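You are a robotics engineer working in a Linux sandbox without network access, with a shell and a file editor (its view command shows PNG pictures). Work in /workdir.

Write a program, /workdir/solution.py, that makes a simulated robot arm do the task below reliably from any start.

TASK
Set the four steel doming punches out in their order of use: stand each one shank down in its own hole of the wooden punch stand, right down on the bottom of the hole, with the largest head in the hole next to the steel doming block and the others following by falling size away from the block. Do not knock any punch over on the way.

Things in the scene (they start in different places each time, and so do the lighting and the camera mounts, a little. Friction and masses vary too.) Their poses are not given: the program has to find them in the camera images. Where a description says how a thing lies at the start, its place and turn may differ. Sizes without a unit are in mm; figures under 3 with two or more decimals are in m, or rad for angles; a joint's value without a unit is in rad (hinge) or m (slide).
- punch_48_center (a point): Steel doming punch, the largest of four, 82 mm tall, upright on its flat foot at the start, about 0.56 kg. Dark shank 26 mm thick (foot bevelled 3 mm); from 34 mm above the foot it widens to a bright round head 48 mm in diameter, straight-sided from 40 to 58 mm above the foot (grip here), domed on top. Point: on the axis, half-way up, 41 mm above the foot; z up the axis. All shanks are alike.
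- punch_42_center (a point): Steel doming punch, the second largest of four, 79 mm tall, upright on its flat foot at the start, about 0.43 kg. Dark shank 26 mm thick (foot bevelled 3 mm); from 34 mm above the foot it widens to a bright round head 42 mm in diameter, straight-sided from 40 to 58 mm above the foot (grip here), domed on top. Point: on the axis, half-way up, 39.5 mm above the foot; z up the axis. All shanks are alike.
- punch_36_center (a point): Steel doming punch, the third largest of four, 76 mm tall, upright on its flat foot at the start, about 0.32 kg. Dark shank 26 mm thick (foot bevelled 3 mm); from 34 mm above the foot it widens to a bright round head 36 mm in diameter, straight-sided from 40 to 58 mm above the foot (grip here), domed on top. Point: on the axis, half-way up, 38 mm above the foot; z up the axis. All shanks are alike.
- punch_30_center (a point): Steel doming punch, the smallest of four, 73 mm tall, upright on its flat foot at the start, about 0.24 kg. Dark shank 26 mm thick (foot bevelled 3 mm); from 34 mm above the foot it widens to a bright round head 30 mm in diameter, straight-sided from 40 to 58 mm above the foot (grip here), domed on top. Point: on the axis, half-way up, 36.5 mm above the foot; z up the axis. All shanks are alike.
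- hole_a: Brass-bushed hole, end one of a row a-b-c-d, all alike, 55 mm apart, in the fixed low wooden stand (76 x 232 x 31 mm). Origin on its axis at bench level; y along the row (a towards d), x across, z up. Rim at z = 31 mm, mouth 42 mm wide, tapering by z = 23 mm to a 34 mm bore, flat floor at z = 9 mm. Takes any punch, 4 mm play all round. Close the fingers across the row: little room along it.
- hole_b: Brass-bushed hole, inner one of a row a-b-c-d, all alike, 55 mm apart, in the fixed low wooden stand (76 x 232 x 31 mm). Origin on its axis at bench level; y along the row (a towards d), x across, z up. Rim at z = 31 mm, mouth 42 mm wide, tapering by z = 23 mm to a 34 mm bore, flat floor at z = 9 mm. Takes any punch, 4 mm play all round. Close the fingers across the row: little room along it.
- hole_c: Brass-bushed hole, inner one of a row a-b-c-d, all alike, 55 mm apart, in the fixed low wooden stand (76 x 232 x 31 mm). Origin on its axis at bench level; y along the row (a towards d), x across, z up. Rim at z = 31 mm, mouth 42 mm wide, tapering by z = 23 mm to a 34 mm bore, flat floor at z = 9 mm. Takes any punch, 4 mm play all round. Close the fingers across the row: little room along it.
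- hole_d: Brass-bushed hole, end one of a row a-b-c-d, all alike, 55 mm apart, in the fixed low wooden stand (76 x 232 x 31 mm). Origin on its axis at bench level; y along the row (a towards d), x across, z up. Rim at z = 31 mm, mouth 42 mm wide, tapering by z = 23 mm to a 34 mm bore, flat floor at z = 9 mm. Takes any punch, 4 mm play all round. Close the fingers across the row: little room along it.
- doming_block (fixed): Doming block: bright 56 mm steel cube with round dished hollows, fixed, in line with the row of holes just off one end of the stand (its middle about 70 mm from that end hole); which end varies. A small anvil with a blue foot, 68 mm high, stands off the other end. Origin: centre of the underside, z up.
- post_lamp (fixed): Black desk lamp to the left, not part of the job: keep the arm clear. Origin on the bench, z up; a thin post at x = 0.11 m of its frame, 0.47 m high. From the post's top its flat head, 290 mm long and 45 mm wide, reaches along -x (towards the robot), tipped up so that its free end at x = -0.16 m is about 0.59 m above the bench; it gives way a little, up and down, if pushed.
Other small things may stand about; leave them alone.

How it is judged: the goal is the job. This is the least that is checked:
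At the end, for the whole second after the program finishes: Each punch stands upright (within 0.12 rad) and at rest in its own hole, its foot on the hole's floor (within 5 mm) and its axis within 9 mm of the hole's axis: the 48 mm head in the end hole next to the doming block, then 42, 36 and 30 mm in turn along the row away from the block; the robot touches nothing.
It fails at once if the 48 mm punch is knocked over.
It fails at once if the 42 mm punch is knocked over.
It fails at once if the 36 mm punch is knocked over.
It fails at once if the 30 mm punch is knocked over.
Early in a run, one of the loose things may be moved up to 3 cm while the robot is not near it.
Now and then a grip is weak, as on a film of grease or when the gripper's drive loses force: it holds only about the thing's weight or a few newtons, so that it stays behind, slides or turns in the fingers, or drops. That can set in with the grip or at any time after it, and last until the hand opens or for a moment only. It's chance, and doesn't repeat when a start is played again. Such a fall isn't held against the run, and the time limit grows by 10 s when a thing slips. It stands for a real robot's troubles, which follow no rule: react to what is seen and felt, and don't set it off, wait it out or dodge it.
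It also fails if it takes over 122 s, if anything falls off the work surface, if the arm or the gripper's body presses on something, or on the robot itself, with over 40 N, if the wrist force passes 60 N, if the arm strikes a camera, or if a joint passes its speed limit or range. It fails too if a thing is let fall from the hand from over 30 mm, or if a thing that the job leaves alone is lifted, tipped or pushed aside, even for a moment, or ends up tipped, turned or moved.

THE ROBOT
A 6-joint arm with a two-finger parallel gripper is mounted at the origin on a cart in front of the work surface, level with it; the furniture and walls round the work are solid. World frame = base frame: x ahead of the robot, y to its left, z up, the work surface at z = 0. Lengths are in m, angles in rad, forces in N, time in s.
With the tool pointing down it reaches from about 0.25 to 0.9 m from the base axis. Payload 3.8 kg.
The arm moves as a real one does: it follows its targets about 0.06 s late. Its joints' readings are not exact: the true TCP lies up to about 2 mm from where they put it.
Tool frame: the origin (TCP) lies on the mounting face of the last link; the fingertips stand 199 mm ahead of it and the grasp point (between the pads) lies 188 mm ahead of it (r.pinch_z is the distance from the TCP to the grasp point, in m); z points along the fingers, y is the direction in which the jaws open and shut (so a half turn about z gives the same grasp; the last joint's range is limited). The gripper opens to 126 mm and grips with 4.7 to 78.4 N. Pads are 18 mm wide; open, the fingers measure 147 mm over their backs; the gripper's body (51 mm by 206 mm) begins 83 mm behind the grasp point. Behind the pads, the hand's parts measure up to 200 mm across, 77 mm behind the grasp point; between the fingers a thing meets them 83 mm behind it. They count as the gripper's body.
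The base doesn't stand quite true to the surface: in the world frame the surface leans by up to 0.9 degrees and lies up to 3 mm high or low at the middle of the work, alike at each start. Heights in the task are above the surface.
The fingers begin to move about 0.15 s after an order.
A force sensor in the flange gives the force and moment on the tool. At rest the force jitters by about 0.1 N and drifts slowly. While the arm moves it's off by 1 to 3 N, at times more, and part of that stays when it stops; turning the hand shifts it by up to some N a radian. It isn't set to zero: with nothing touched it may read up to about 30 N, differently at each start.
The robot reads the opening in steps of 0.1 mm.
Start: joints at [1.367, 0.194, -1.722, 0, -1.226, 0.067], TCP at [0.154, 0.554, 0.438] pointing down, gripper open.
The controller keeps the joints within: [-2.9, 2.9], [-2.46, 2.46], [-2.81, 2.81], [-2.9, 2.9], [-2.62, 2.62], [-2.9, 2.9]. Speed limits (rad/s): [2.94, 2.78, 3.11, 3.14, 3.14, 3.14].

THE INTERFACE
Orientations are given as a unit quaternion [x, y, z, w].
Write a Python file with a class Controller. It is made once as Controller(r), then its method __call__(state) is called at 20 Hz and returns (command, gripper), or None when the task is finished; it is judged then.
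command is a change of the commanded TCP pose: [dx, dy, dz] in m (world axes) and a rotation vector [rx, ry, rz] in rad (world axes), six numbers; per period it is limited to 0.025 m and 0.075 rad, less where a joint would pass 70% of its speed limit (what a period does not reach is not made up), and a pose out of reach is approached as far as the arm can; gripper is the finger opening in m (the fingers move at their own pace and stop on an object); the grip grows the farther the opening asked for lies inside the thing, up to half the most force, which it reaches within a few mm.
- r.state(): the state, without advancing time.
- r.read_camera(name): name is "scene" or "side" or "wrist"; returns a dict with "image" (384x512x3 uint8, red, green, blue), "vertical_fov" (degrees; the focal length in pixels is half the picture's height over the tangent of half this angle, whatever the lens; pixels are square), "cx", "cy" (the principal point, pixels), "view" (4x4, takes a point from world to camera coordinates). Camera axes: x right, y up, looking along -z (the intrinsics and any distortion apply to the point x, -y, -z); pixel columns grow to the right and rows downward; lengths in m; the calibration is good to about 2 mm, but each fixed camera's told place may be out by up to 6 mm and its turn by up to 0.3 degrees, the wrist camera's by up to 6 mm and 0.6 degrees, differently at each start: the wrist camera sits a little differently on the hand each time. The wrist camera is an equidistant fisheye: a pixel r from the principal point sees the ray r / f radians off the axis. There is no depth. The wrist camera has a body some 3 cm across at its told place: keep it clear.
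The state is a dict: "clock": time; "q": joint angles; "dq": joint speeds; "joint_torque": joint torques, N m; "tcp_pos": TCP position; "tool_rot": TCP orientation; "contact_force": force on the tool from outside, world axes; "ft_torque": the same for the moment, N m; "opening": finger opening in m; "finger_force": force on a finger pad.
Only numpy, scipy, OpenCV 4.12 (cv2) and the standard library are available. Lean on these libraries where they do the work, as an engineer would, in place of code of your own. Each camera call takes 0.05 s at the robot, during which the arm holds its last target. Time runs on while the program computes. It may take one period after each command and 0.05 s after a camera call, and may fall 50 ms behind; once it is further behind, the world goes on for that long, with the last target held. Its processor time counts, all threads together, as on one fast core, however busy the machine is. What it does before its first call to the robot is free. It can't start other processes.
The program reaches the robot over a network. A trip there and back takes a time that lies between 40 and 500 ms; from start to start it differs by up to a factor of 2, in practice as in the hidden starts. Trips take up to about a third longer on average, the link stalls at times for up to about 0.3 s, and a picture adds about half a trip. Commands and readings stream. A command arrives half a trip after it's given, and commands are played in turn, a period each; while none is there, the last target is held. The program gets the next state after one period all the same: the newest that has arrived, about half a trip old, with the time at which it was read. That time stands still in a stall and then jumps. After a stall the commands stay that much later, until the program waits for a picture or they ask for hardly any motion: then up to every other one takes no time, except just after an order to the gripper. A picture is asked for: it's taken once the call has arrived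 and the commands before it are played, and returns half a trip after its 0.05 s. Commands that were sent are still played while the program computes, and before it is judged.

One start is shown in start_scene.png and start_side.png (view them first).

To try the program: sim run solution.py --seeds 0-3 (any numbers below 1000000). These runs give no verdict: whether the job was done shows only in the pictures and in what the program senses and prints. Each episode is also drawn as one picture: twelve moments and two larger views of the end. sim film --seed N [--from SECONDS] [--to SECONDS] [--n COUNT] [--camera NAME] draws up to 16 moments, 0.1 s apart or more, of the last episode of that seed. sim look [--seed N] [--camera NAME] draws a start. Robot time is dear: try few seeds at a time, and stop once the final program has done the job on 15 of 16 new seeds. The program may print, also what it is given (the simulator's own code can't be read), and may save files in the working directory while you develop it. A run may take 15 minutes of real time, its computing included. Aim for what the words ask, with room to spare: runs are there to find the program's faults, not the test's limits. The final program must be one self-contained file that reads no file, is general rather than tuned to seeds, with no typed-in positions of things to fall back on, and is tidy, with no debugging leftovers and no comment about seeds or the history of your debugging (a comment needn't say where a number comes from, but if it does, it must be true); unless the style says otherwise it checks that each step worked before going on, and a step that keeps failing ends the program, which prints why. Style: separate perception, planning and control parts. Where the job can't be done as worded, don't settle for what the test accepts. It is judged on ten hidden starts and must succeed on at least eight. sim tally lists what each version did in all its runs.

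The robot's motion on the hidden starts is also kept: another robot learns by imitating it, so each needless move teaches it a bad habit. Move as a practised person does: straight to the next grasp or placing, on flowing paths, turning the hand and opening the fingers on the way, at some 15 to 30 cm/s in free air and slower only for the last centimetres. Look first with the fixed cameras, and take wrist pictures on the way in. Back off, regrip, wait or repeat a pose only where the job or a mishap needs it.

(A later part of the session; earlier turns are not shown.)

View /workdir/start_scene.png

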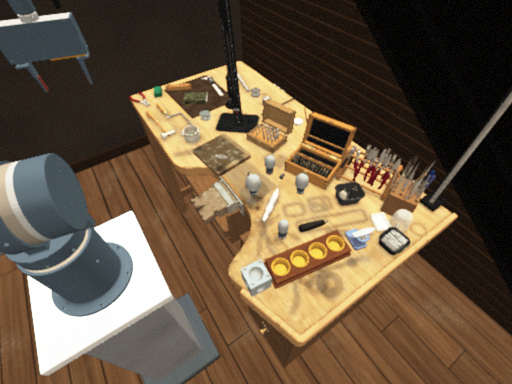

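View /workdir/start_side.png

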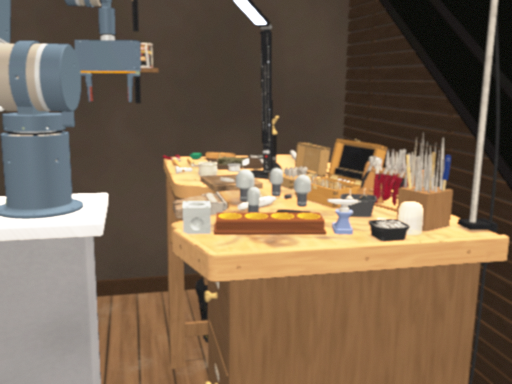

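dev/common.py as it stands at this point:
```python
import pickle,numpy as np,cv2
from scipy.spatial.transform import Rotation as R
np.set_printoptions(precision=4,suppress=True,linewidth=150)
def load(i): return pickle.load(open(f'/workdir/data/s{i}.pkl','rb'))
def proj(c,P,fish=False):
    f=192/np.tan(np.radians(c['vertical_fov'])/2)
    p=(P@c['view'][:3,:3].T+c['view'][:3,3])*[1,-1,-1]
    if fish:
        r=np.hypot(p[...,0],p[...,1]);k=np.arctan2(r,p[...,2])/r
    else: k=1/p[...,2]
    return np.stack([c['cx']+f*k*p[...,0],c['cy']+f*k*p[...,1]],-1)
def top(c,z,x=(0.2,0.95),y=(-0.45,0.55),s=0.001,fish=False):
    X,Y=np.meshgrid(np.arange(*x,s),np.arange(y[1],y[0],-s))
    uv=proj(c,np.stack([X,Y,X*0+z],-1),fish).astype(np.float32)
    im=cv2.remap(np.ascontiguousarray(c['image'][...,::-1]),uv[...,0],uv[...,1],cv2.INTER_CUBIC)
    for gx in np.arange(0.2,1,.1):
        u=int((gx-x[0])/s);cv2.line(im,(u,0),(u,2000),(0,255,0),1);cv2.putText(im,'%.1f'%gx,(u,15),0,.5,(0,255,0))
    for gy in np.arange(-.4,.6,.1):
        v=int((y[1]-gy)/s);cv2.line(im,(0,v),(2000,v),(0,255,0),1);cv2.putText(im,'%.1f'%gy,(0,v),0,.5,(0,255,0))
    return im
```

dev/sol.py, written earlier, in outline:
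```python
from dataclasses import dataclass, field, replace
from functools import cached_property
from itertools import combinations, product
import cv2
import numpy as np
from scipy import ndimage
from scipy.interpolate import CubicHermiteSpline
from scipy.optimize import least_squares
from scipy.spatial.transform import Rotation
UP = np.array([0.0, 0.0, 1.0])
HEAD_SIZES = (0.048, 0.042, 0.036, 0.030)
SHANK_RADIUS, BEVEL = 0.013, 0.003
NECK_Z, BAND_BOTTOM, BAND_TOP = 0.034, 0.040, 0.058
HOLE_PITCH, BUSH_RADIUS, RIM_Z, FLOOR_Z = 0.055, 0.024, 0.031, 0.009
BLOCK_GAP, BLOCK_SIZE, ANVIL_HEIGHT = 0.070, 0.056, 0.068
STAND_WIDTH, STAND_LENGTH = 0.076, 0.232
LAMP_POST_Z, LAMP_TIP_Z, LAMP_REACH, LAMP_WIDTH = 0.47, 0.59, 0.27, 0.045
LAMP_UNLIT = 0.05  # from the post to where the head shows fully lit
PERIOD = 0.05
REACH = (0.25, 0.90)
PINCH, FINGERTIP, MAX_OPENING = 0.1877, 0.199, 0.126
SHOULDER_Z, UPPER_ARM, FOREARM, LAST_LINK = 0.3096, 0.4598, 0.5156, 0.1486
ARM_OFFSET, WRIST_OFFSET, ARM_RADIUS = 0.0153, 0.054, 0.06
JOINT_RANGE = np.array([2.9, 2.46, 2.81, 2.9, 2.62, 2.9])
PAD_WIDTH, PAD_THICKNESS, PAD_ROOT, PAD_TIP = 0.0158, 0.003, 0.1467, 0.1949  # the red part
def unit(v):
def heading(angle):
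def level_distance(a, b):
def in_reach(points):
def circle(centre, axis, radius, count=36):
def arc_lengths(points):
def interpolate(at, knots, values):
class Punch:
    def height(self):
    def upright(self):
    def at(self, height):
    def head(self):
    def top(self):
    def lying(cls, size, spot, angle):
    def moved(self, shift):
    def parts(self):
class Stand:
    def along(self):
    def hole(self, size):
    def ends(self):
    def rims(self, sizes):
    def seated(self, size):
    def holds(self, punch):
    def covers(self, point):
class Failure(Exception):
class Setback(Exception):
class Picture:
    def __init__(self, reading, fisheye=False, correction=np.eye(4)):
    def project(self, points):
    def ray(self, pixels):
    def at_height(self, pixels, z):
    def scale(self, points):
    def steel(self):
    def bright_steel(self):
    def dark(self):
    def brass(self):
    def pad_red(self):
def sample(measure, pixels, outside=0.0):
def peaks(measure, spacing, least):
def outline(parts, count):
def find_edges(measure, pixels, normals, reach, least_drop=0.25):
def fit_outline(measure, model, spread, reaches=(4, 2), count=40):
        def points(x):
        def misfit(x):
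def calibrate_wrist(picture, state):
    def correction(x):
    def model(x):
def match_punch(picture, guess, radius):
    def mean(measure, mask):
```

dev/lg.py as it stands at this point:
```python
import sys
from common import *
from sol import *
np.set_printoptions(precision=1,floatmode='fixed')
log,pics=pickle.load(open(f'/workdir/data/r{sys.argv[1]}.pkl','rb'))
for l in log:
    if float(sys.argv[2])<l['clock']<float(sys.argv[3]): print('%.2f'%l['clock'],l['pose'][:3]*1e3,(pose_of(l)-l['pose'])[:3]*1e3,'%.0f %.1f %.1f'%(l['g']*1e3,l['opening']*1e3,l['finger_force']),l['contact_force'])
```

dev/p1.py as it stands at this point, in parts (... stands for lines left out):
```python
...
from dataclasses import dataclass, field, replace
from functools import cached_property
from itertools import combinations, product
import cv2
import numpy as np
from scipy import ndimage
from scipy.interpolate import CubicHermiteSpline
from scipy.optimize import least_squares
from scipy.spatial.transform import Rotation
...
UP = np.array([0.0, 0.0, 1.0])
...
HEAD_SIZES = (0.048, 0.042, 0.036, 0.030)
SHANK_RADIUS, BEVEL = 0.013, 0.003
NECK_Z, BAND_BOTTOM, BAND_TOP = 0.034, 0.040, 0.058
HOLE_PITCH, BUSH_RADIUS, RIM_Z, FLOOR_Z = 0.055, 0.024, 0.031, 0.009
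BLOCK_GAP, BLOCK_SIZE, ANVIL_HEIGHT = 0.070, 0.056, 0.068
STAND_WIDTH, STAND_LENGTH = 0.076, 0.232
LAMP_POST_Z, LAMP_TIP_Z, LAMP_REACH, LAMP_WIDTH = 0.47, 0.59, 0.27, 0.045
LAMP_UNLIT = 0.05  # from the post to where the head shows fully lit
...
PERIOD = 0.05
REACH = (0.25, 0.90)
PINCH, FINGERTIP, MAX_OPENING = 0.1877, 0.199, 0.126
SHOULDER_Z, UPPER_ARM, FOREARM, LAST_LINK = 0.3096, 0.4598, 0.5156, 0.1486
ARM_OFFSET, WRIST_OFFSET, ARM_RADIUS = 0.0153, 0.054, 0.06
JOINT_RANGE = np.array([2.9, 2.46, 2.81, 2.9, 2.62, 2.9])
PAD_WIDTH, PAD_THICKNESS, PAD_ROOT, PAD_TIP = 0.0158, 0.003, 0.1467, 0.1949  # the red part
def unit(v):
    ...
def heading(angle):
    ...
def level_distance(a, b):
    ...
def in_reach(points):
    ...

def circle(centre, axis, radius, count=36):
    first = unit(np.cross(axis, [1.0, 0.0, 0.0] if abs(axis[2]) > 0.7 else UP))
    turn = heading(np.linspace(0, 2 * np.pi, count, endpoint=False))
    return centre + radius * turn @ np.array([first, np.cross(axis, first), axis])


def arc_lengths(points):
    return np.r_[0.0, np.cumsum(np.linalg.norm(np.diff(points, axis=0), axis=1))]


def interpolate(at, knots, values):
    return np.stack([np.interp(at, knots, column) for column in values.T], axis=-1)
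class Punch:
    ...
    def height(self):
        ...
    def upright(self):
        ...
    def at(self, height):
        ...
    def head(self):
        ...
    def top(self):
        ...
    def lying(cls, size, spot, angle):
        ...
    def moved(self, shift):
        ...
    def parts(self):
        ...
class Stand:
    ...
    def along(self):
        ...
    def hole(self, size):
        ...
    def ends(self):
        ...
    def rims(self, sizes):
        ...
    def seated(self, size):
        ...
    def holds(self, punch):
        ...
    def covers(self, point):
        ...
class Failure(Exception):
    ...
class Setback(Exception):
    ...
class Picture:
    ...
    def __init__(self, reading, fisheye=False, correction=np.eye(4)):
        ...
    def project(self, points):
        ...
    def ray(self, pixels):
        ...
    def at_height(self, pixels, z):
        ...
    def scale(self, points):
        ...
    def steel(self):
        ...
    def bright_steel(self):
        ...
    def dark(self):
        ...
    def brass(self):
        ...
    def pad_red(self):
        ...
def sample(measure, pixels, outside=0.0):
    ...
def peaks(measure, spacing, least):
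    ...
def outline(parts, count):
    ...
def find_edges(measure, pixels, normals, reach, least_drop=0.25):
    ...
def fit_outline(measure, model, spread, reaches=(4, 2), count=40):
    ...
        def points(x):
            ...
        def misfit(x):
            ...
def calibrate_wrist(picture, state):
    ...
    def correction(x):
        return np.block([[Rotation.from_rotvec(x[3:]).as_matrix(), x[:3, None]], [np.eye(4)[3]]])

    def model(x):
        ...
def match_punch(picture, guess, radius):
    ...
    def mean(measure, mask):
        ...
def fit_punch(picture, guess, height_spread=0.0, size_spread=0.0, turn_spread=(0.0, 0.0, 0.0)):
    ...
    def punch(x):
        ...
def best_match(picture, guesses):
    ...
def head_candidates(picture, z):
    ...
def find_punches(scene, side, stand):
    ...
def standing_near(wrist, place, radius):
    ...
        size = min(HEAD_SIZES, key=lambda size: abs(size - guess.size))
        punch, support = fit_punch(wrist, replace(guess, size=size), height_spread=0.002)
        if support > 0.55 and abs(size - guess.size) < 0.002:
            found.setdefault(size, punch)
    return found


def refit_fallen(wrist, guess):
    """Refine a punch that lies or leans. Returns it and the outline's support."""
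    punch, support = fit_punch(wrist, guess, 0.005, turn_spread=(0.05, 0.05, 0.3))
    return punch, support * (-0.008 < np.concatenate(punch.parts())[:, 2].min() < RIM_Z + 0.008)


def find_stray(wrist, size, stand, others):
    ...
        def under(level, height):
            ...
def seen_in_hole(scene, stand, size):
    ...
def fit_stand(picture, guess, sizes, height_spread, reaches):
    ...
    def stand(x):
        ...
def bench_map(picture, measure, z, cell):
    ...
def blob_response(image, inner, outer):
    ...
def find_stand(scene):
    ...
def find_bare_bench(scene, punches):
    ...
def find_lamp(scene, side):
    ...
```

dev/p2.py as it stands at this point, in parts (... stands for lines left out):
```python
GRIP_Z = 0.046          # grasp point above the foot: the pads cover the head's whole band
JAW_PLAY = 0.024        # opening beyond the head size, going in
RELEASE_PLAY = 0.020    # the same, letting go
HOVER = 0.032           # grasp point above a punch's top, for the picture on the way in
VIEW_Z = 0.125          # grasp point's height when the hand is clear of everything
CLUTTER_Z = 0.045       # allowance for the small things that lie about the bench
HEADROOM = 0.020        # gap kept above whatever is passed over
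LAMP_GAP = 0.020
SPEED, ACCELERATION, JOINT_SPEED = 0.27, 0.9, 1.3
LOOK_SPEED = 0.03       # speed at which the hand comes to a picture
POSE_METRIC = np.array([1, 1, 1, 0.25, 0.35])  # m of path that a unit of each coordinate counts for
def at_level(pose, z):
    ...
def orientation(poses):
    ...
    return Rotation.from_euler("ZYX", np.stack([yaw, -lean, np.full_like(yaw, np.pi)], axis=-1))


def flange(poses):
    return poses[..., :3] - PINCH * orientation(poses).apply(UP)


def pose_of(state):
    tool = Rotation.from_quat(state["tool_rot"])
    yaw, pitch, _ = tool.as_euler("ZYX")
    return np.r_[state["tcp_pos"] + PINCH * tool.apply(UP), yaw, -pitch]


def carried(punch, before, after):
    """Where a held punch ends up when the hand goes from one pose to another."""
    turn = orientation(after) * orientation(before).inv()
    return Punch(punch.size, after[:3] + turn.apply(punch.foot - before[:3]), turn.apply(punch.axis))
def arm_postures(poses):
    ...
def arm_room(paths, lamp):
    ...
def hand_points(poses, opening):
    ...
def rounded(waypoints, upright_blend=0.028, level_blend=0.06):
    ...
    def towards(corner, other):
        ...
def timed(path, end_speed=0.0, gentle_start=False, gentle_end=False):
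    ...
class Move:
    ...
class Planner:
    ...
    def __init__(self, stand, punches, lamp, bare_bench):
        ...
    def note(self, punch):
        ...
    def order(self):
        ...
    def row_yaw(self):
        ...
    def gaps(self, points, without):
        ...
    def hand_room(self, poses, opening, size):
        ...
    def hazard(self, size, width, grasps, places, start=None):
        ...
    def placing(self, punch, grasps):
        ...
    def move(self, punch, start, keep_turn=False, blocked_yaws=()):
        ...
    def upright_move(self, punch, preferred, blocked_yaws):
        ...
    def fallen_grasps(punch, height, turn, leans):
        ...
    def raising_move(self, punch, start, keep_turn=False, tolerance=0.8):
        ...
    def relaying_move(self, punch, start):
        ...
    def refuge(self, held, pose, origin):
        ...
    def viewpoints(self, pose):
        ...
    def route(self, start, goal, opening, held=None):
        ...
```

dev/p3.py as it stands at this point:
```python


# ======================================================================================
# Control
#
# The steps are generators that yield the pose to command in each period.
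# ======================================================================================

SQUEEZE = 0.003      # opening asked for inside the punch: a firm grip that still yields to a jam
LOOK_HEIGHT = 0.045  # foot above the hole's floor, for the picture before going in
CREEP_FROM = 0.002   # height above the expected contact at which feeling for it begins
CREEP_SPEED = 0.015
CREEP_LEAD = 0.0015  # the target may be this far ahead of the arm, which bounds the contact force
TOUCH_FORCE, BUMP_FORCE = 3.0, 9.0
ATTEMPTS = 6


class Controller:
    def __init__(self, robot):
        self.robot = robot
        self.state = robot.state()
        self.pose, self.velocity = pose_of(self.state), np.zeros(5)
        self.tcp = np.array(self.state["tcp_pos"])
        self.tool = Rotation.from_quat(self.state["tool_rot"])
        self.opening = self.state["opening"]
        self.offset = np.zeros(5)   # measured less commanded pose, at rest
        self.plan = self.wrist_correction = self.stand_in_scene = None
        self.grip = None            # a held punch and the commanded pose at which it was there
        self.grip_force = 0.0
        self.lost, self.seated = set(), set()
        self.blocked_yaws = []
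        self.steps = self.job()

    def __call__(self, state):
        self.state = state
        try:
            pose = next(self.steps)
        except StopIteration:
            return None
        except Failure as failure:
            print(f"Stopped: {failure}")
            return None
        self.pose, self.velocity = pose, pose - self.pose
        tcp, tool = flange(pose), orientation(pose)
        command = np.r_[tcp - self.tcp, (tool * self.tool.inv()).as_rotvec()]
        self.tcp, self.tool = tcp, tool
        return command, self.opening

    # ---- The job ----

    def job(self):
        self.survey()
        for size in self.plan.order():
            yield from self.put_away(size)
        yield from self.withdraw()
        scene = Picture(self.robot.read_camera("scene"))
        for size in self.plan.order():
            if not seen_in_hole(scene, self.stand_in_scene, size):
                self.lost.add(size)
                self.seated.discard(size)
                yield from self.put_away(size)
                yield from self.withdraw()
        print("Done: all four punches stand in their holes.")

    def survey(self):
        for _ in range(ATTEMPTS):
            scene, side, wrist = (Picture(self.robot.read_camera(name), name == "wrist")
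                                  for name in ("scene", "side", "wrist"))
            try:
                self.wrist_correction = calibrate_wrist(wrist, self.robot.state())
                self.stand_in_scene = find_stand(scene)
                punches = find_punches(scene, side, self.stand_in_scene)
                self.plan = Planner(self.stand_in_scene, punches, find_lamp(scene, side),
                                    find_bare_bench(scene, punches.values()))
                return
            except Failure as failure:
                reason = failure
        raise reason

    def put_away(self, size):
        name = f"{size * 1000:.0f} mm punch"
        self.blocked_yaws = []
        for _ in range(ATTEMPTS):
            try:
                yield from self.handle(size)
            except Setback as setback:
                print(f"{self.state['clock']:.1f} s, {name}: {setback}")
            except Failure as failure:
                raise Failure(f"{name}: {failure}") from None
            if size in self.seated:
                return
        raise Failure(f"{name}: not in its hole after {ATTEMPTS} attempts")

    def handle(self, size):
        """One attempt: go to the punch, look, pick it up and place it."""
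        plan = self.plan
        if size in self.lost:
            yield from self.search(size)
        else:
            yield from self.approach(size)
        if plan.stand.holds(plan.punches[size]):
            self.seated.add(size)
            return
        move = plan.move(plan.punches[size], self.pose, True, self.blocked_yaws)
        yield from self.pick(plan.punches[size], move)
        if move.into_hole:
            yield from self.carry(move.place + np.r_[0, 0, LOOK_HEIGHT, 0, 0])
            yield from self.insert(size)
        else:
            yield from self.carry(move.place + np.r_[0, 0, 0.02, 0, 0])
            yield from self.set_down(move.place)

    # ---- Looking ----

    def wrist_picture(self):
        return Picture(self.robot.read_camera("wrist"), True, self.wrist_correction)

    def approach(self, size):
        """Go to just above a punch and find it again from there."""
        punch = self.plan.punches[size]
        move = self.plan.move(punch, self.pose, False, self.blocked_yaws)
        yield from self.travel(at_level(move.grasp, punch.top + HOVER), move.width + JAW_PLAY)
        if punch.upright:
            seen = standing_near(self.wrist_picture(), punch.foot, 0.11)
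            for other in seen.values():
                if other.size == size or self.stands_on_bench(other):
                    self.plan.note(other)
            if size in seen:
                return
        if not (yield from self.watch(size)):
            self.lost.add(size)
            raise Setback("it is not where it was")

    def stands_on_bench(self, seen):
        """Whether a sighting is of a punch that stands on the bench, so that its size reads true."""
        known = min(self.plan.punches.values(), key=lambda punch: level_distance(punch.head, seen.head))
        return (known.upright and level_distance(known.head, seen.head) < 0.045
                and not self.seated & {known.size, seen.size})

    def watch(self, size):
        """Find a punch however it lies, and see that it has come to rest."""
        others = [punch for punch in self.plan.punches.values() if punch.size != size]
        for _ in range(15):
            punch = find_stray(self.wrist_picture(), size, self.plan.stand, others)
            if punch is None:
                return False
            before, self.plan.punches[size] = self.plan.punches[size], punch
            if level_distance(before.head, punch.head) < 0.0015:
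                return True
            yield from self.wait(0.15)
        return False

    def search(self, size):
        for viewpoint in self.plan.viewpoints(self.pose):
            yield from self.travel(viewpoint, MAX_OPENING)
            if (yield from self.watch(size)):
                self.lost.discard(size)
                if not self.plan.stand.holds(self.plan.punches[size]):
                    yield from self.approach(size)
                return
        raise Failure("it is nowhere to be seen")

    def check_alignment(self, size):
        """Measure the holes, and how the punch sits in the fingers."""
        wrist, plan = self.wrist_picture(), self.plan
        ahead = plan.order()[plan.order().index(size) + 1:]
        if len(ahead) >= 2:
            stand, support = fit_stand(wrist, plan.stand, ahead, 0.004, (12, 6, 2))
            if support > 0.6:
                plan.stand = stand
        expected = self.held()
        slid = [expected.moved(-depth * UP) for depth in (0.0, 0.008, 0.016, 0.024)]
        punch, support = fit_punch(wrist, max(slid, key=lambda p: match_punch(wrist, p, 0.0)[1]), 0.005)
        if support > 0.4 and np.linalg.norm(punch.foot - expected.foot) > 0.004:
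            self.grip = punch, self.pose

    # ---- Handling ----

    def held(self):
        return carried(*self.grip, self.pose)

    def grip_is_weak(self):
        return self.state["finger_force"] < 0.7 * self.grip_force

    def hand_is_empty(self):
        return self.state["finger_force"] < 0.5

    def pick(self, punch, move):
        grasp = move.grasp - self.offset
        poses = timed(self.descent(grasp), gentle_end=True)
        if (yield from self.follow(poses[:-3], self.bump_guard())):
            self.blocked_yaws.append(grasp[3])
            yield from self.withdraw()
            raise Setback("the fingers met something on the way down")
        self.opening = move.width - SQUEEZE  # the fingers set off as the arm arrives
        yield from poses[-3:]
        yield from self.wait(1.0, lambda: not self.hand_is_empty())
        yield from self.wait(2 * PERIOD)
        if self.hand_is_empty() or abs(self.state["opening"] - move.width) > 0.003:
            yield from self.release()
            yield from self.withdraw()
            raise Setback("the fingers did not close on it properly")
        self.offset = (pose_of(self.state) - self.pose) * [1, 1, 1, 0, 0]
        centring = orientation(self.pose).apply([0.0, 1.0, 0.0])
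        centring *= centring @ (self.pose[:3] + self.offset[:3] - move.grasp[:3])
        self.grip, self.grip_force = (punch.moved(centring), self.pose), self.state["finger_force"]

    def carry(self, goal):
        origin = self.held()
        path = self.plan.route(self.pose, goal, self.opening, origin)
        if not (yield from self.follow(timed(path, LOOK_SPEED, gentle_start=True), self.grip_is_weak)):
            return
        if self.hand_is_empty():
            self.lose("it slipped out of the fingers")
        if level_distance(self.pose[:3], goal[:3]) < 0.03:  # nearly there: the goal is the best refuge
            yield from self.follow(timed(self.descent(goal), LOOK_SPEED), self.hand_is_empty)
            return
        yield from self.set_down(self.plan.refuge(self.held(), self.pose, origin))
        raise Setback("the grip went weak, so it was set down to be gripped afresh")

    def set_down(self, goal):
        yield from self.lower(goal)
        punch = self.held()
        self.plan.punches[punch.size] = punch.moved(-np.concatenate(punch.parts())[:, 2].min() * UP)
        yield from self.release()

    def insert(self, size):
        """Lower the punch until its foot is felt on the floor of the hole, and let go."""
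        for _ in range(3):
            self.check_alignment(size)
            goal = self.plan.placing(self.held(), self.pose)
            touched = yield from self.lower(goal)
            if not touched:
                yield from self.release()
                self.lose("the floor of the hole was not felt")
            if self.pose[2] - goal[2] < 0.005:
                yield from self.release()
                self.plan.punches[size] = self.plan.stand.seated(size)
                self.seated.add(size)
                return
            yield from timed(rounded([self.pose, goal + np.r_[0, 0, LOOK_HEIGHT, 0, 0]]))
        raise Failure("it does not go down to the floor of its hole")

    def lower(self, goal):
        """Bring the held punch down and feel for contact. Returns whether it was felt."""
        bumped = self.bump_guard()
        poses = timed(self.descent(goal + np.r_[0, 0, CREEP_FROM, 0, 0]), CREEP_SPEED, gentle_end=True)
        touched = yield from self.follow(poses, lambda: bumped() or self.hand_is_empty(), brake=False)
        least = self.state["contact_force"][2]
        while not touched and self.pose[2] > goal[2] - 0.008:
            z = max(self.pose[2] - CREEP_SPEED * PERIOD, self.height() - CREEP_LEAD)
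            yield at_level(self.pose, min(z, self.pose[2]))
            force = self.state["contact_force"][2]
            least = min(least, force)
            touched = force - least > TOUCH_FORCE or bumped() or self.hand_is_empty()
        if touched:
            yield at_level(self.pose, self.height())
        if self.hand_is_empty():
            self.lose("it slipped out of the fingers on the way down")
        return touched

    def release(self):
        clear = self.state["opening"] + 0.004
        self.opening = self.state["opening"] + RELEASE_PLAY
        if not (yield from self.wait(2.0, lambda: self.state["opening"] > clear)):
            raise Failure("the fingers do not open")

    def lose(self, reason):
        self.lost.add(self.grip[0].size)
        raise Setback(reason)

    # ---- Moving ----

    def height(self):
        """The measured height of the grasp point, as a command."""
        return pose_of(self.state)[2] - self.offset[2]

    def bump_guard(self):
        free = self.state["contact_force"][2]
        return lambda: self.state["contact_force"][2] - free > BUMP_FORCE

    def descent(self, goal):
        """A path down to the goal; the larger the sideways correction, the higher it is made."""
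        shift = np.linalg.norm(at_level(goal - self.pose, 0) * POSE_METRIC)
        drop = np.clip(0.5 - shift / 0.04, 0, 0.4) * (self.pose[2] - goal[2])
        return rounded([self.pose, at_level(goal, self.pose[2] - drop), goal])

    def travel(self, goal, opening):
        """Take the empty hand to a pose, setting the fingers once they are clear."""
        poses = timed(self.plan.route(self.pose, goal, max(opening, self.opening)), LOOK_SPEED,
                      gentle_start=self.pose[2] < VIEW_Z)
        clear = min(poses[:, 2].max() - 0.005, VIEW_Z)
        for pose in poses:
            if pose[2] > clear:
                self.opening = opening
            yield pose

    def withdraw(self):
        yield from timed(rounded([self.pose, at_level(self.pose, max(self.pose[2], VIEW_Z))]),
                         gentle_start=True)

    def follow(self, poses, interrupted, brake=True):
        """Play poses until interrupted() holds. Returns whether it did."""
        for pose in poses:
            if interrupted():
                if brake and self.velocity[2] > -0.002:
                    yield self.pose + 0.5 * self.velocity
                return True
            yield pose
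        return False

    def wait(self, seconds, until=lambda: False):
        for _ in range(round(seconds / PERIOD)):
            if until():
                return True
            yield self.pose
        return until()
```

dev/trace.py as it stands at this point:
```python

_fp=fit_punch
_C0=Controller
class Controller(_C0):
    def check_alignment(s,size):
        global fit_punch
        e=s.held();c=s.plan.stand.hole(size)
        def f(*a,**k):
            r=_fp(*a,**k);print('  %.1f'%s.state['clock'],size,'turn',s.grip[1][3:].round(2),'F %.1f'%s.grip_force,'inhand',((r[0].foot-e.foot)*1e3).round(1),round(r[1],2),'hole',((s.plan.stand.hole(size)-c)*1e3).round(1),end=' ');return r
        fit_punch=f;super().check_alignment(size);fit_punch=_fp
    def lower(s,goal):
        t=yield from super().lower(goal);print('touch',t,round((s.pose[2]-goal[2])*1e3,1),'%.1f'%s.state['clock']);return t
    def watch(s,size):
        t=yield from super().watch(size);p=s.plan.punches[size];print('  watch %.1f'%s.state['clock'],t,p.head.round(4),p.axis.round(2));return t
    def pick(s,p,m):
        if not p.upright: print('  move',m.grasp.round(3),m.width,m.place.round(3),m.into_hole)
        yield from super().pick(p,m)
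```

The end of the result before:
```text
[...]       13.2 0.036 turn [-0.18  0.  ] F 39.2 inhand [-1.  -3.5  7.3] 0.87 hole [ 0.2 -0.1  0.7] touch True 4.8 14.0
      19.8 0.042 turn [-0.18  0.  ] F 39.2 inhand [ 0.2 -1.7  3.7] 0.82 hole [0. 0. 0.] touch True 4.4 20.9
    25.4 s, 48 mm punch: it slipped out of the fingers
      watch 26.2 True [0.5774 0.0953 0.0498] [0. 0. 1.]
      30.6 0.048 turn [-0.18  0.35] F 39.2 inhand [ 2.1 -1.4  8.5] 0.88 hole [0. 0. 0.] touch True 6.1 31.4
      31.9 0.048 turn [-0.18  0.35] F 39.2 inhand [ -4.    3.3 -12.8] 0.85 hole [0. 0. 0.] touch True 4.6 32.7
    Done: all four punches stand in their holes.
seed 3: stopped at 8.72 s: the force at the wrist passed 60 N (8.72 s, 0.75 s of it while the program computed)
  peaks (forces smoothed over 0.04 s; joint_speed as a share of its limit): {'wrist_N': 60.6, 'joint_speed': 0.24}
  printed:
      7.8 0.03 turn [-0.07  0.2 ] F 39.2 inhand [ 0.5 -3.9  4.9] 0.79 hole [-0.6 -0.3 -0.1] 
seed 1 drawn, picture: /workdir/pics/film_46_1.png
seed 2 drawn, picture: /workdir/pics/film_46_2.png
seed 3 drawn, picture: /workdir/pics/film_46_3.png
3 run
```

```bash
cd /workdir; cat > dev/pv.py <<'E'
import sys
from common import *
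log,pics=pickle.load(open(f'/workdir/data/r{sys.argv[1]}.pkl','rb'))
ims=[]
for k,p in enumerate(pics):
    if p['name']=='wrist' and k>2:
        im=p['image'][...,::-1]
        im=cv2.resize(im[140:310,200:380],None,fx=2.7,fy=2.7,interpolation=cv2.INTER_CUBIC) if len(sys.argv)>2 else im.copy()
        cv2.putText(im,'%d %.1f'%(k,p['state']['clock']),(5,20),0,.6,(0,255,0),2);ims.append(im)
ims=ims[:20];ims+=[ims[0]*0]*(-len(ims)%4)
cv2.imwrite('/workdir/dev/a.png',np.vstack([np.hstack(ims[i:i+4]) for i in range(0,len(ims),4)]))
E
python3 dev/pv.py 2 z; python3 dev/lg.py 2 7.3 9; python3 dev/lg.py 2 24.3 25.8
```

View /workdir/dev/a.png

```text
7.33 [ 405.6 -283.5  102.6] [ 0.8 -1.3 24.7] 27 29.2 39.2 [-5.0 -3.4 -7.5]
7.38 [ 405.6 -283.5  100.0] [ 0.8 -2.8 23.0] 27 29.2 39.2 [-4.1 -3.0 -6.7]
7.42 [ 406.0 -283.5   99.0] [ 0.8 -2.9 17.5] 27 29.2 39.2 [-3.1 -4.1 -8.2]
7.72 [ 407.0 -283.7   96.2] [-3.1 -0.3  3.4] 27 29.2 39.2 [-2.9 -3.1 -8.7]
7.77 [ 408.7 -283.9   91.4] [-4.5  0.2  8.1] 27 29.2 39.2 [-3.7 -2.7 -8.8]
7.82 [ 410.4 -284.1   84.6] [-5.5  0.5 14.9] 27 29.2 39.2 [-4.2 -2.5 -8.4]
7.87 [ 411.2 -284.2   78.0] [-4.7  0.4 20.8] 27 29.2 39.2 [-4.2 -2.9 -7.1]
7.92 [ 411.4 -284.2   72.5] [-3.2  0.1 23.3] 27 29.2 39.2 [-3.7 -3.1 -6.6]
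7.97 [ 411.5 -284.2   67.9] [-1.3 -0.0 22.3] 27 29.2 39.2 [-3.1 -3.2 -7.2]
8.02 [ 411.5 -284.2   64.1] [ 0.2 -0.1 18.9] 27 29.2 39.2 [-2.9 -3.0 -7.9]
8.07 [ 411.5 -284.2   61.0] [ 1.2 -0.3 15.1] 27 29.2 39.2 [-3.7 -2.0 -8.2]
8.12 [ 411.5 -284.2   58.4] [ 1.7 -0.5 12.0] 27 29.2 39.2 [-2.7 -2.7 -8.3]
8.17 [ 411.5 -284.2   56.3] [ 1.7 -0.5  9.5] 27 29.2 39.2 [-2.7 -4.0 -8.5]
8.22 [ 411.5 -284.2   54.6] [ 1.3 -0.3  7.6] 27 29.2 39.2 [-3.8 -4.3 -8.6]
8.27 [ 411.5 -284.2   53.6] [ 1.1 -0.2  6.0] 27 29.2 39.2 [-4.5 -5.7 -8.4]
8.32 [ 411.5 -284.2   53.6] [ 1.1 -0.1  4.0] 27 29.2 39.2 [-3.8 -6.4 -8.2]
8.37 [ 411.5 -284.2   53.6] [ 1.1 -0.1  2.6] 27 29.2 39.2 [-4.2 -6.4 -7.8]
8.42 [ 411.5 -284.2   52.8] [ 1.0 -0.1  2.4] 27 29.2 39.2 [-3.5 -7.1 -7.9]
8.47 [ 411.5 -284.2   52.2] [ 1.0 -0.1  2.6] 27 29.2 39.2 [-3.3 -7.5 -7.7]
8.52 [ 411.5 -284.2   52.2] [ 1.0 -0.1  2.6] 27 29.2 39.2 [-3.5 -7.4 -7.7]
8.57 [ 411.5 -284.2   52.1] [ 1.1 -0.2  2.6] 27 29.2 39.2 [-4.0 -6.5 -7.3]
8.62 [ 411.5 -284.2   53.4] [ 1.2 -0.2  1.1] 27 29.2 39.2 [-5.3 -5.8  2.5]
8.67 [ 411.5 -284.2   53.4] [ 1.2 -0.2  1.0] 49 29.2 39.2 [-5.7 -5.5  9.2]
8.72 [ 411.5 -284.2   53.4] [ 1.2 -0.2  1.0] 49 29.2 39.2 [-5.7 -5.4  9.3]
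8.77 [ 411.5 -284.2   53.4] [ 1.2 -0.2  1.0] 49 29.2 39.2 [-5.9 -5.5  9.1]
8.82 [ 411.5 -284.2   53.4] [ 1.2 -0.2  1.0] 49 29.2 39.2 [-5.5 -5.4  9.3]
8.87 [ 411.5 -284.2   53.4] [ 1.2 -0.2  1.0] 49 29.2 39.2 [-5.6 -5.3  9.4]
8.92 [ 411.5 -284.2   53.4] [0.9 0.2 0.7] 49 32.8 0.0 [-4.6 -2.7 -7.1]
8.97 [ 411.5 -284.2   54.2] [ 1.0  0.4 -0.1] 49 41.3 0.0 [-3.1 -3.0 -6.3]
24.32 [581.6  98.0  47.8] [-0.4  0.1  7.8] 45 72.0 0.0 [-3.9 -3.3 -6.4]
24.37 [581.6  98.0  46.7] [0.1 0.3 6.6] 45 72.0 0.0 [-3.7 -3.1 -6.2]
24.42 [581.6  98.0  46.4] [0.4 0.5 5.2] 45 72.0 0.0 [-4.1 -3.2 -5.8]
24.47 [581.6  98.0  46.4] [0.7 0.6 3.7] 45 72.0 0.0 [-3.4 -3.0 -5.7]
24.52 [581.6  98.0  46.4] [0.7 0.6 2.4] 45 72.0 0.0 [-3.8 -2.8 -6.0]
24.57 [581.6  98.0  46.4] [0.5 0.5 1.5] 45 69.4 0.0 [-3.5 -2.9 -5.7]
24.62 [581.6  98.0  46.4] [0.4 0.4 1.2] 45 61.3 0.0 [-3.6 -3.0 -5.7]
24.67 [581.6  98.0  46.4] [0.5 0.4 1.2] 45 51.8 0.0 [-3.4 -3.2 -5.4]
24.72 [581.6  98.0  46.4] [0.5 0.4 1.3] 45 47.4 9.2 [-3.1  0.5 -5.5]
24.77 [581.6  98.0  46.4] [0.5 0.3 1.3] 45 46.9 39.2 [-4.1 -3.0 -5.3]
24.82 [581.6  98.0  47.2] [0.5 0.3 0.5] 45 46.9 39.2 [-4.2 -3.1 -5.3]
24.87 [581.6  98.0  49.5] [ 0.5  0.3 -1.9] 45 46.9 39.2 [-4.2 -3.3 -5.2]
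24.92 [581.6  98.0  52.9] [ 0.5  0.3 -5.2] 45 46.9 35.9 [-3.9 -3.3 -5.5]
24.97 [581.6  98.0  57.0] [ 0.5  0.3 -9.4] 45 47.0 30.1 [-4.1 -3.0 -5.5]
25.02 [581.6  98.0  62.0] [  0.5   0.4 -14.4] 45 46.9 29.4 [-3.5 -1.9 -7.4]
25.07 [581.6  98.0  68.2] [ -0.0   0.0 -19.8] 45 46.9 29.4 [-2.1 -1.5 -9.1]
25.12 [581.6  98.0  75.6] [ -2.3  -1.0 -25.6] 45 46.9 29.3 [-2.9 -2.3 -9.7]
25.17 [581.6  98.0  84.6] [ -4.1  -2.0 -31.0] 45 46.8 29.3 [-3.7 -2.6 -9.5]
25.22 [581.6  98.0  95.7] [ -4.6  -2.5 -36.0] 45 46.5 29.3 [-3.8 -2.1 -9.1]
25.27 [581.6  98.0 107.8] [ -3.8  -2.6 -40.2] 45 46.1 27.6 [-3.9 -2.8 -9.3]
25.32 [581.6  98.0 113.9] [ -2.8  -2.7 -36.8] 45 45.5 0.0 [-4.2 -3.4 -8.0]
25.37 [581.6  98.0 114.7] [ -2.0  -2.8 -27.0] 45 45.2 0.0 [-3.9 -2.6 -7.1]
25.42 [581.6  98.0 116.9] [ -1.6  -3.1 -17.4] 45 45.0 0.0 [-4.3 -2.6 -6.6]
25.47 [581.6  98.0 119.8] [ 0.3 -2.7 -8.8] 45 45.0 0.0 [-5.1 -2.8 -4.7]
25.52 [581.6  98.0 122.9] [ 2.7 -1.9 -4.4] 126 45.0 0.0 [-3.1 -2.8 -3.8]
25.57 [581.6  98.0 125.0] [ 2.9 -1.8 -4.0] 126 45.0 0.0 [-3.1 -2.4 -4.9]
25.62 [581.6  98.0 125.0] [ 1.3 -2.4 -4.0] 126 45.0 0.0 [-3.8 -2.8 -6.7]
```

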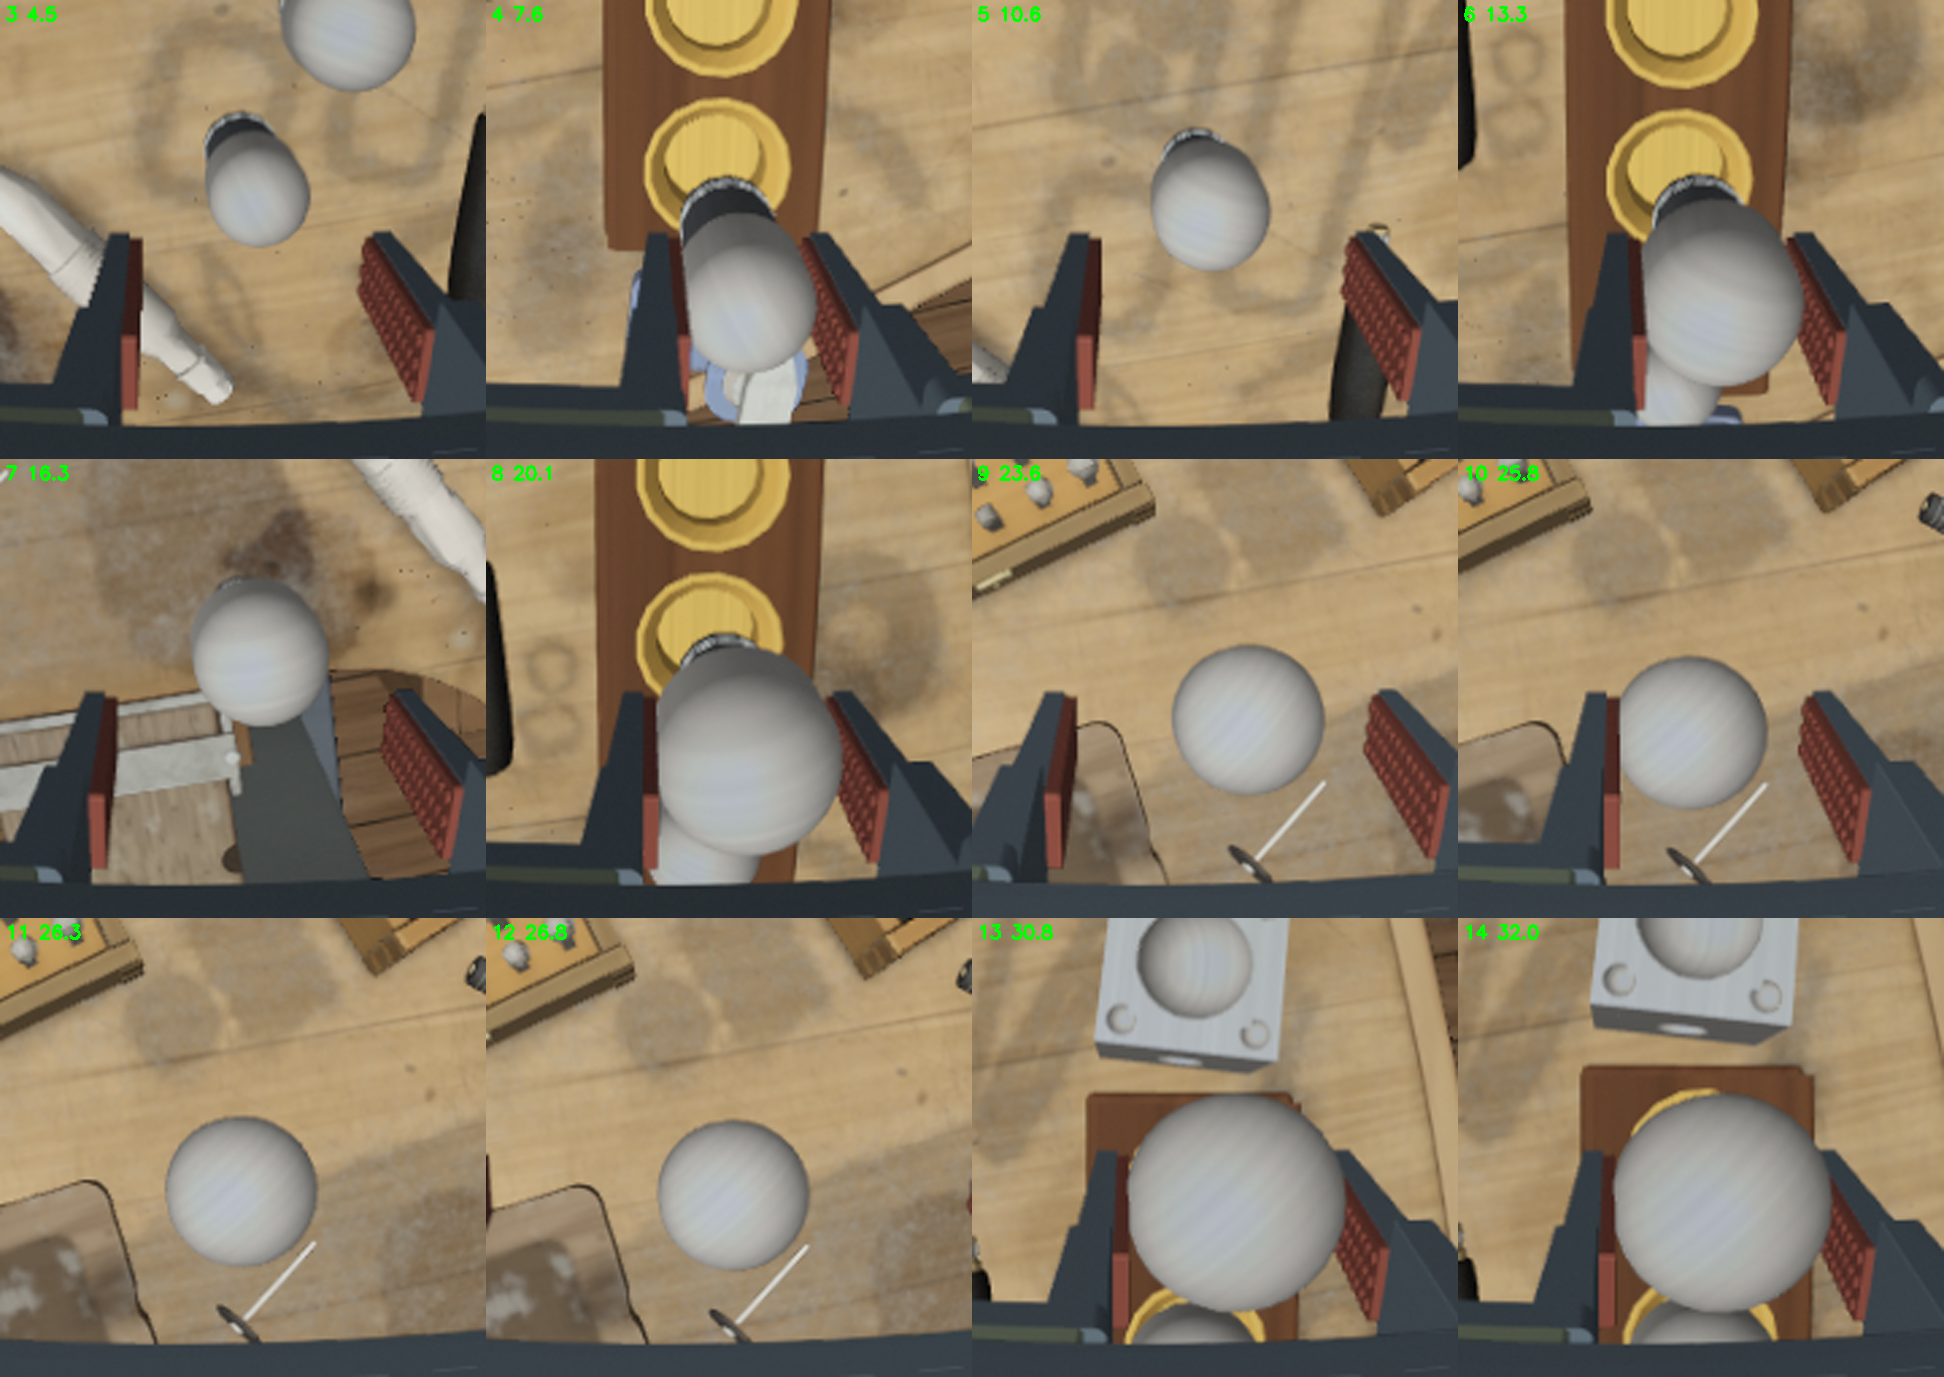

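```bash
cd /workdir; python3 - <<'E'
s=open('dev/p1.py').read()
s=s.replace('''def refit_fallen''','''def find_in_hand(wrist, expected):
    """A held punch, which may have slid down the pads. None if it is not seen clearly."""
    slid = [expected.moved(-depth * UP) for depth in (0.0, 0.008, 0.016, 0.024)]
    guess = max(slid, key=lambda punch: match_punch(wrist, punch, 0.0)[1])
    punch, support = fit_punch(wrist, guess, 0.005)
    return punch if support > 0.4 else None


def refit_fallen''')
open('dev/p1.py','w').write(s)
s=open('dev/p2.py').read()
s=s.replace('''def pose_of(state):
    tool = Rotation.from_quat(state["tool_rot"])
    yaw, pitch, _ = tool.as_euler("ZYX")
    return np.r_[state["tcp_pos"] + PINCH * tool.apply(UP), yaw, -pitch]
''','''def tool_frame(state):
    return rigid(Rotation.from_quat(state["tool_rot"]), state["tcp_pos"])


def pose_of(frame):
    yaw, pitch, _ = Rotation.from_matrix(frame[:3, :3]).as_euler("ZYX")
    return np.r_[frame[:3, 3] + PINCH * frame[:3, 2], yaw, -pitch]
''')
open('dev/p2.py','w').write(s)
s=open('dev/p1.py').read()
s=s.replace("np.block([[Rotation.from_rotvec(x[3:]).as_matrix(), x[:3, None]], [np.eye(4)[3]]])","rigid(Rotation.from_rotvec(x[3:]), x[:3])")
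s=s.replace('''def arc_lengths''','''def rigid(rotation, shift):
    return np.vstack([np.c_[rotation.as_matrix(), shift], [0, 0, 0, 1]])


def arc_lengths''')
open('dev/p1.py','w').write(s)
s=open('dev/p3.py').read()
s=s.replace("pose_of(self.state)","self.measured()")
s=s.replace('''    def height(self):''','''    def measured(self):
        return pose_of(tool_frame(self.state))

    def height(self):''')
s=s.replace("self.wrist_correction = self.stand_in","self.wrist_correction = self.wrist_mount = self.stand_in")
s=s.replace('''                self.wrist_correction = calibrate_wrist(wrist, self.robot.state())
''','''                state = self.robot.state()
                self.wrist_correction = calibrate_wrist(wrist, state)
                self.wrist_mount = self.wrist_correction @ wrist.view @ tool_frame(state)
''')
a=s.index("        expected = self.held()");b=s.index("    # ---- Handling")
s=s[:a]+'''        hand = pose_of(np.linalg.solve(wrist.view, self.wrist_mount)) - self.offset
        expected = carried(*self.grip, hand)
        seen = find_in_hand(wrist, expected)
        if seen is not None:
            shift = seen.foot - expected.foot
            # Err towards a low foot, so that the floor is met at creeping speed.
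            shift[2] = shift[2] - 0.001 if shift[2] < -0.0015 else 0.0
            self.grip = expected.moved(shift), hand

'''+s[b:]
s=s.replace("(self.measured() - self.pose) * [1, 1, 1, 0, 0]","self.measured() - self.pose\n        self.offset[3] = np.sin(self.offset[3])  # the measured yaw may differ by a whole turn")
s=s.replace("grasp = move.grasp - self.offset","grasp = move.grasp - self.offset * [0, 0, 1, 0, 0]")
s=s.replace("< 0.7 * self.grip_force","< 0.9 * GRIP_FORCE").replace("        self.grip_force = 0.0\n","")
s=s.replace('''        self.grip, self.grip_force = (punch.moved(centring), self.pose), self.state["finger_force"]
''','''        self.grip = punch.moved(centring), self.pose
''')
s=s.replace("SQUEEZE = 0.003      # opening asked for inside the punch: a firm grip that still yields to a jam","SQUEEZE = 0.004      # opening asked for inside the punch\nGRIP_FORCE = 39.2    # what a sound grip reads at that squeeze")
open('dev/p3.py','w').write(s)
E
sed -i "s/'F %.1f'%s.grip_force,//" dev/trace.py; sed -i 's/pose_of(l)/pose_of(tool_frame(l))/' dev/lg.py
cat dev/p1.py dev/p2.py dev/p3.py > dev/sol.py
cat > dev/t7.py <<'E'
from common import *
from sol import *
import time,cProfile
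log,pics=pickle.load(open('data/r2.pkl','rb'))
w=Picture(pics[2],True);C=calibrate_wrist(w,pics[2]['state']);M=C@w.view@tool_frame(pics[2]['state'])
sc=Picture(pics[0]);st=find_stand(sc)
for k,sz in((4,.03),(6,.036),(8,.042),(13,.048),(14,.048)):
    t=time.time();w=Picture(pics[k],True,C);h=pose_of(np.linalg.solve(w.view,M));e=Punch(sz,h[:3]-GRIP_Z*UP)
    print((find_in_hand(w,e).foot-e.foot)*1e3,time.time()-t,[(find_in_hand(w,e.moved(d*UP)).foot-e.foot)[2].round(4) for d in(.004,.012,.02)])
    t=time.time();fit_stand(w,st,HEAD_SIZES[:3],.004,(12,6,2));print(time.time()-t)
P=find_punches(sc,Picture(pics[1]),st)
t=time.time();print(standing_near(Picture(pics[3],True,C),P[.03].foot,.11),time.time()-t)
pl=Planner(st,P,find_lamp(sc,Picture(pics[1])),find_bare_bench(sc,P.values()));t=time.time();pl.move(P[.03],h);print(time.time()-t)
for r in(0,1,2):
    _,pp=pickle.load(open(f'data/r{r}.pkl','rb'));e=Picture([p for p in pp if p['name']=='scene'][-1]);s0=find_stand(Picture(pp[0]))
    print(r,[(seen_in_hole(e,s0,s),((f:=fit_punch(e,s0.seated(s)))[0].foot-s0.seated(s).foot)[:2]*1e3,f[1].round(2)) for s in HEAD_SIZES])
ims=[]
for i in(1,6,10,31):
    d=load(i);sc=Picture(d['scene']);sp,rm=find_bare_bench(sc,find_punches(sc,Picture(d['side']),find_stand(sc)).values());im=top(d['scene'],0,x=(.3,.8),y=(-.45,.3))
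    for p,r in zip(sp,rm): cv2.circle(im,(int((p[0]-.3)*1e3),int((.3-p[1])*1e3)),1,(255,0,0) if r<.045 else (0,0,255),-1)
    ims.append(im)
cv2.imwrite('dev/a.png',np.hstack(ims))
E
python3 dev/t7.py
```

View /workdir/dev/a.png

```text
[-1.675  -0.4828 -2.316 ] 0.04197549819946289 [np.float64(-0.0019), np.float64(-0.0019), np.float64(-0.0019)]
0.05346107482910156
[-0.302  -0.4863 -0.1284] 0.0354304313659668 [np.float64(-0.0001), np.float64(-0.0001), np.float64(-0.0001)]
0.044051408767700195
[-0.5549 -0.198  -1.7003] 0.03773093223571777 [np.float64(-0.0017), np.float64(-0.0017), np.float64(-0.0017)]
0.05209231376647949
[ 0.4547 -0.0301  1.4686] 0.040456295013427734 [np.float64(0.0015), np.float64(0.0015), np.float64(0.0015)]
0.06596040725708008
[ 0.4025 -0.1736  1.2296] 0.04329490661621094 [np.float64(0.0013), np.float64(0.0013), np.float64(0.0013)]
0.05310463905334473
{0.036: Punch(size=np.float64(0.036), foot=array([ 0.6018, -0.1702, -0.0002]), axis=array([0., 0., 1.])), 0.03: Punch(size=np.float64(0.03), foot=array([ 0.5567, -0.1367, -0.0011]), axis=array([0., 0., 1.]))} 0.12882661819458008
0.032994985580444336
0 [(np.True_, array([ 6.4254, -0.6876]), np.float64(0.59)), (np.True_, array([3.2097, 1.4306]), np.float64(0.85)), (np.True_, array([0.7567, 0.1594]), np.float64(0.84)), (np.True_, array([1.1704, 0.9081]), np.float64(0.85))]
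1 [(np.True_, array([4.7394, 2.1847]), np.float64(0.47)), (np.True_, array([3.8593, 1.3942]), np.float64(0.64)), (np.False_, array([0., 0.]), np.float64(0.0)), (np.True_, array([1.0775, 0.2951]), np.float64(0.9))]
2 [(np.True_, array([ 4.867 , -1.2607]), np.float64(0.63)), (np.True_, array([2.3807, 3.8747]), np.float64(0.73)), (np.True_, array([3.8058, 4.8025]), np.float64(0.82)), (np.True_, array([2.2903, 3.587 ]), np.float64(0.9))]
```

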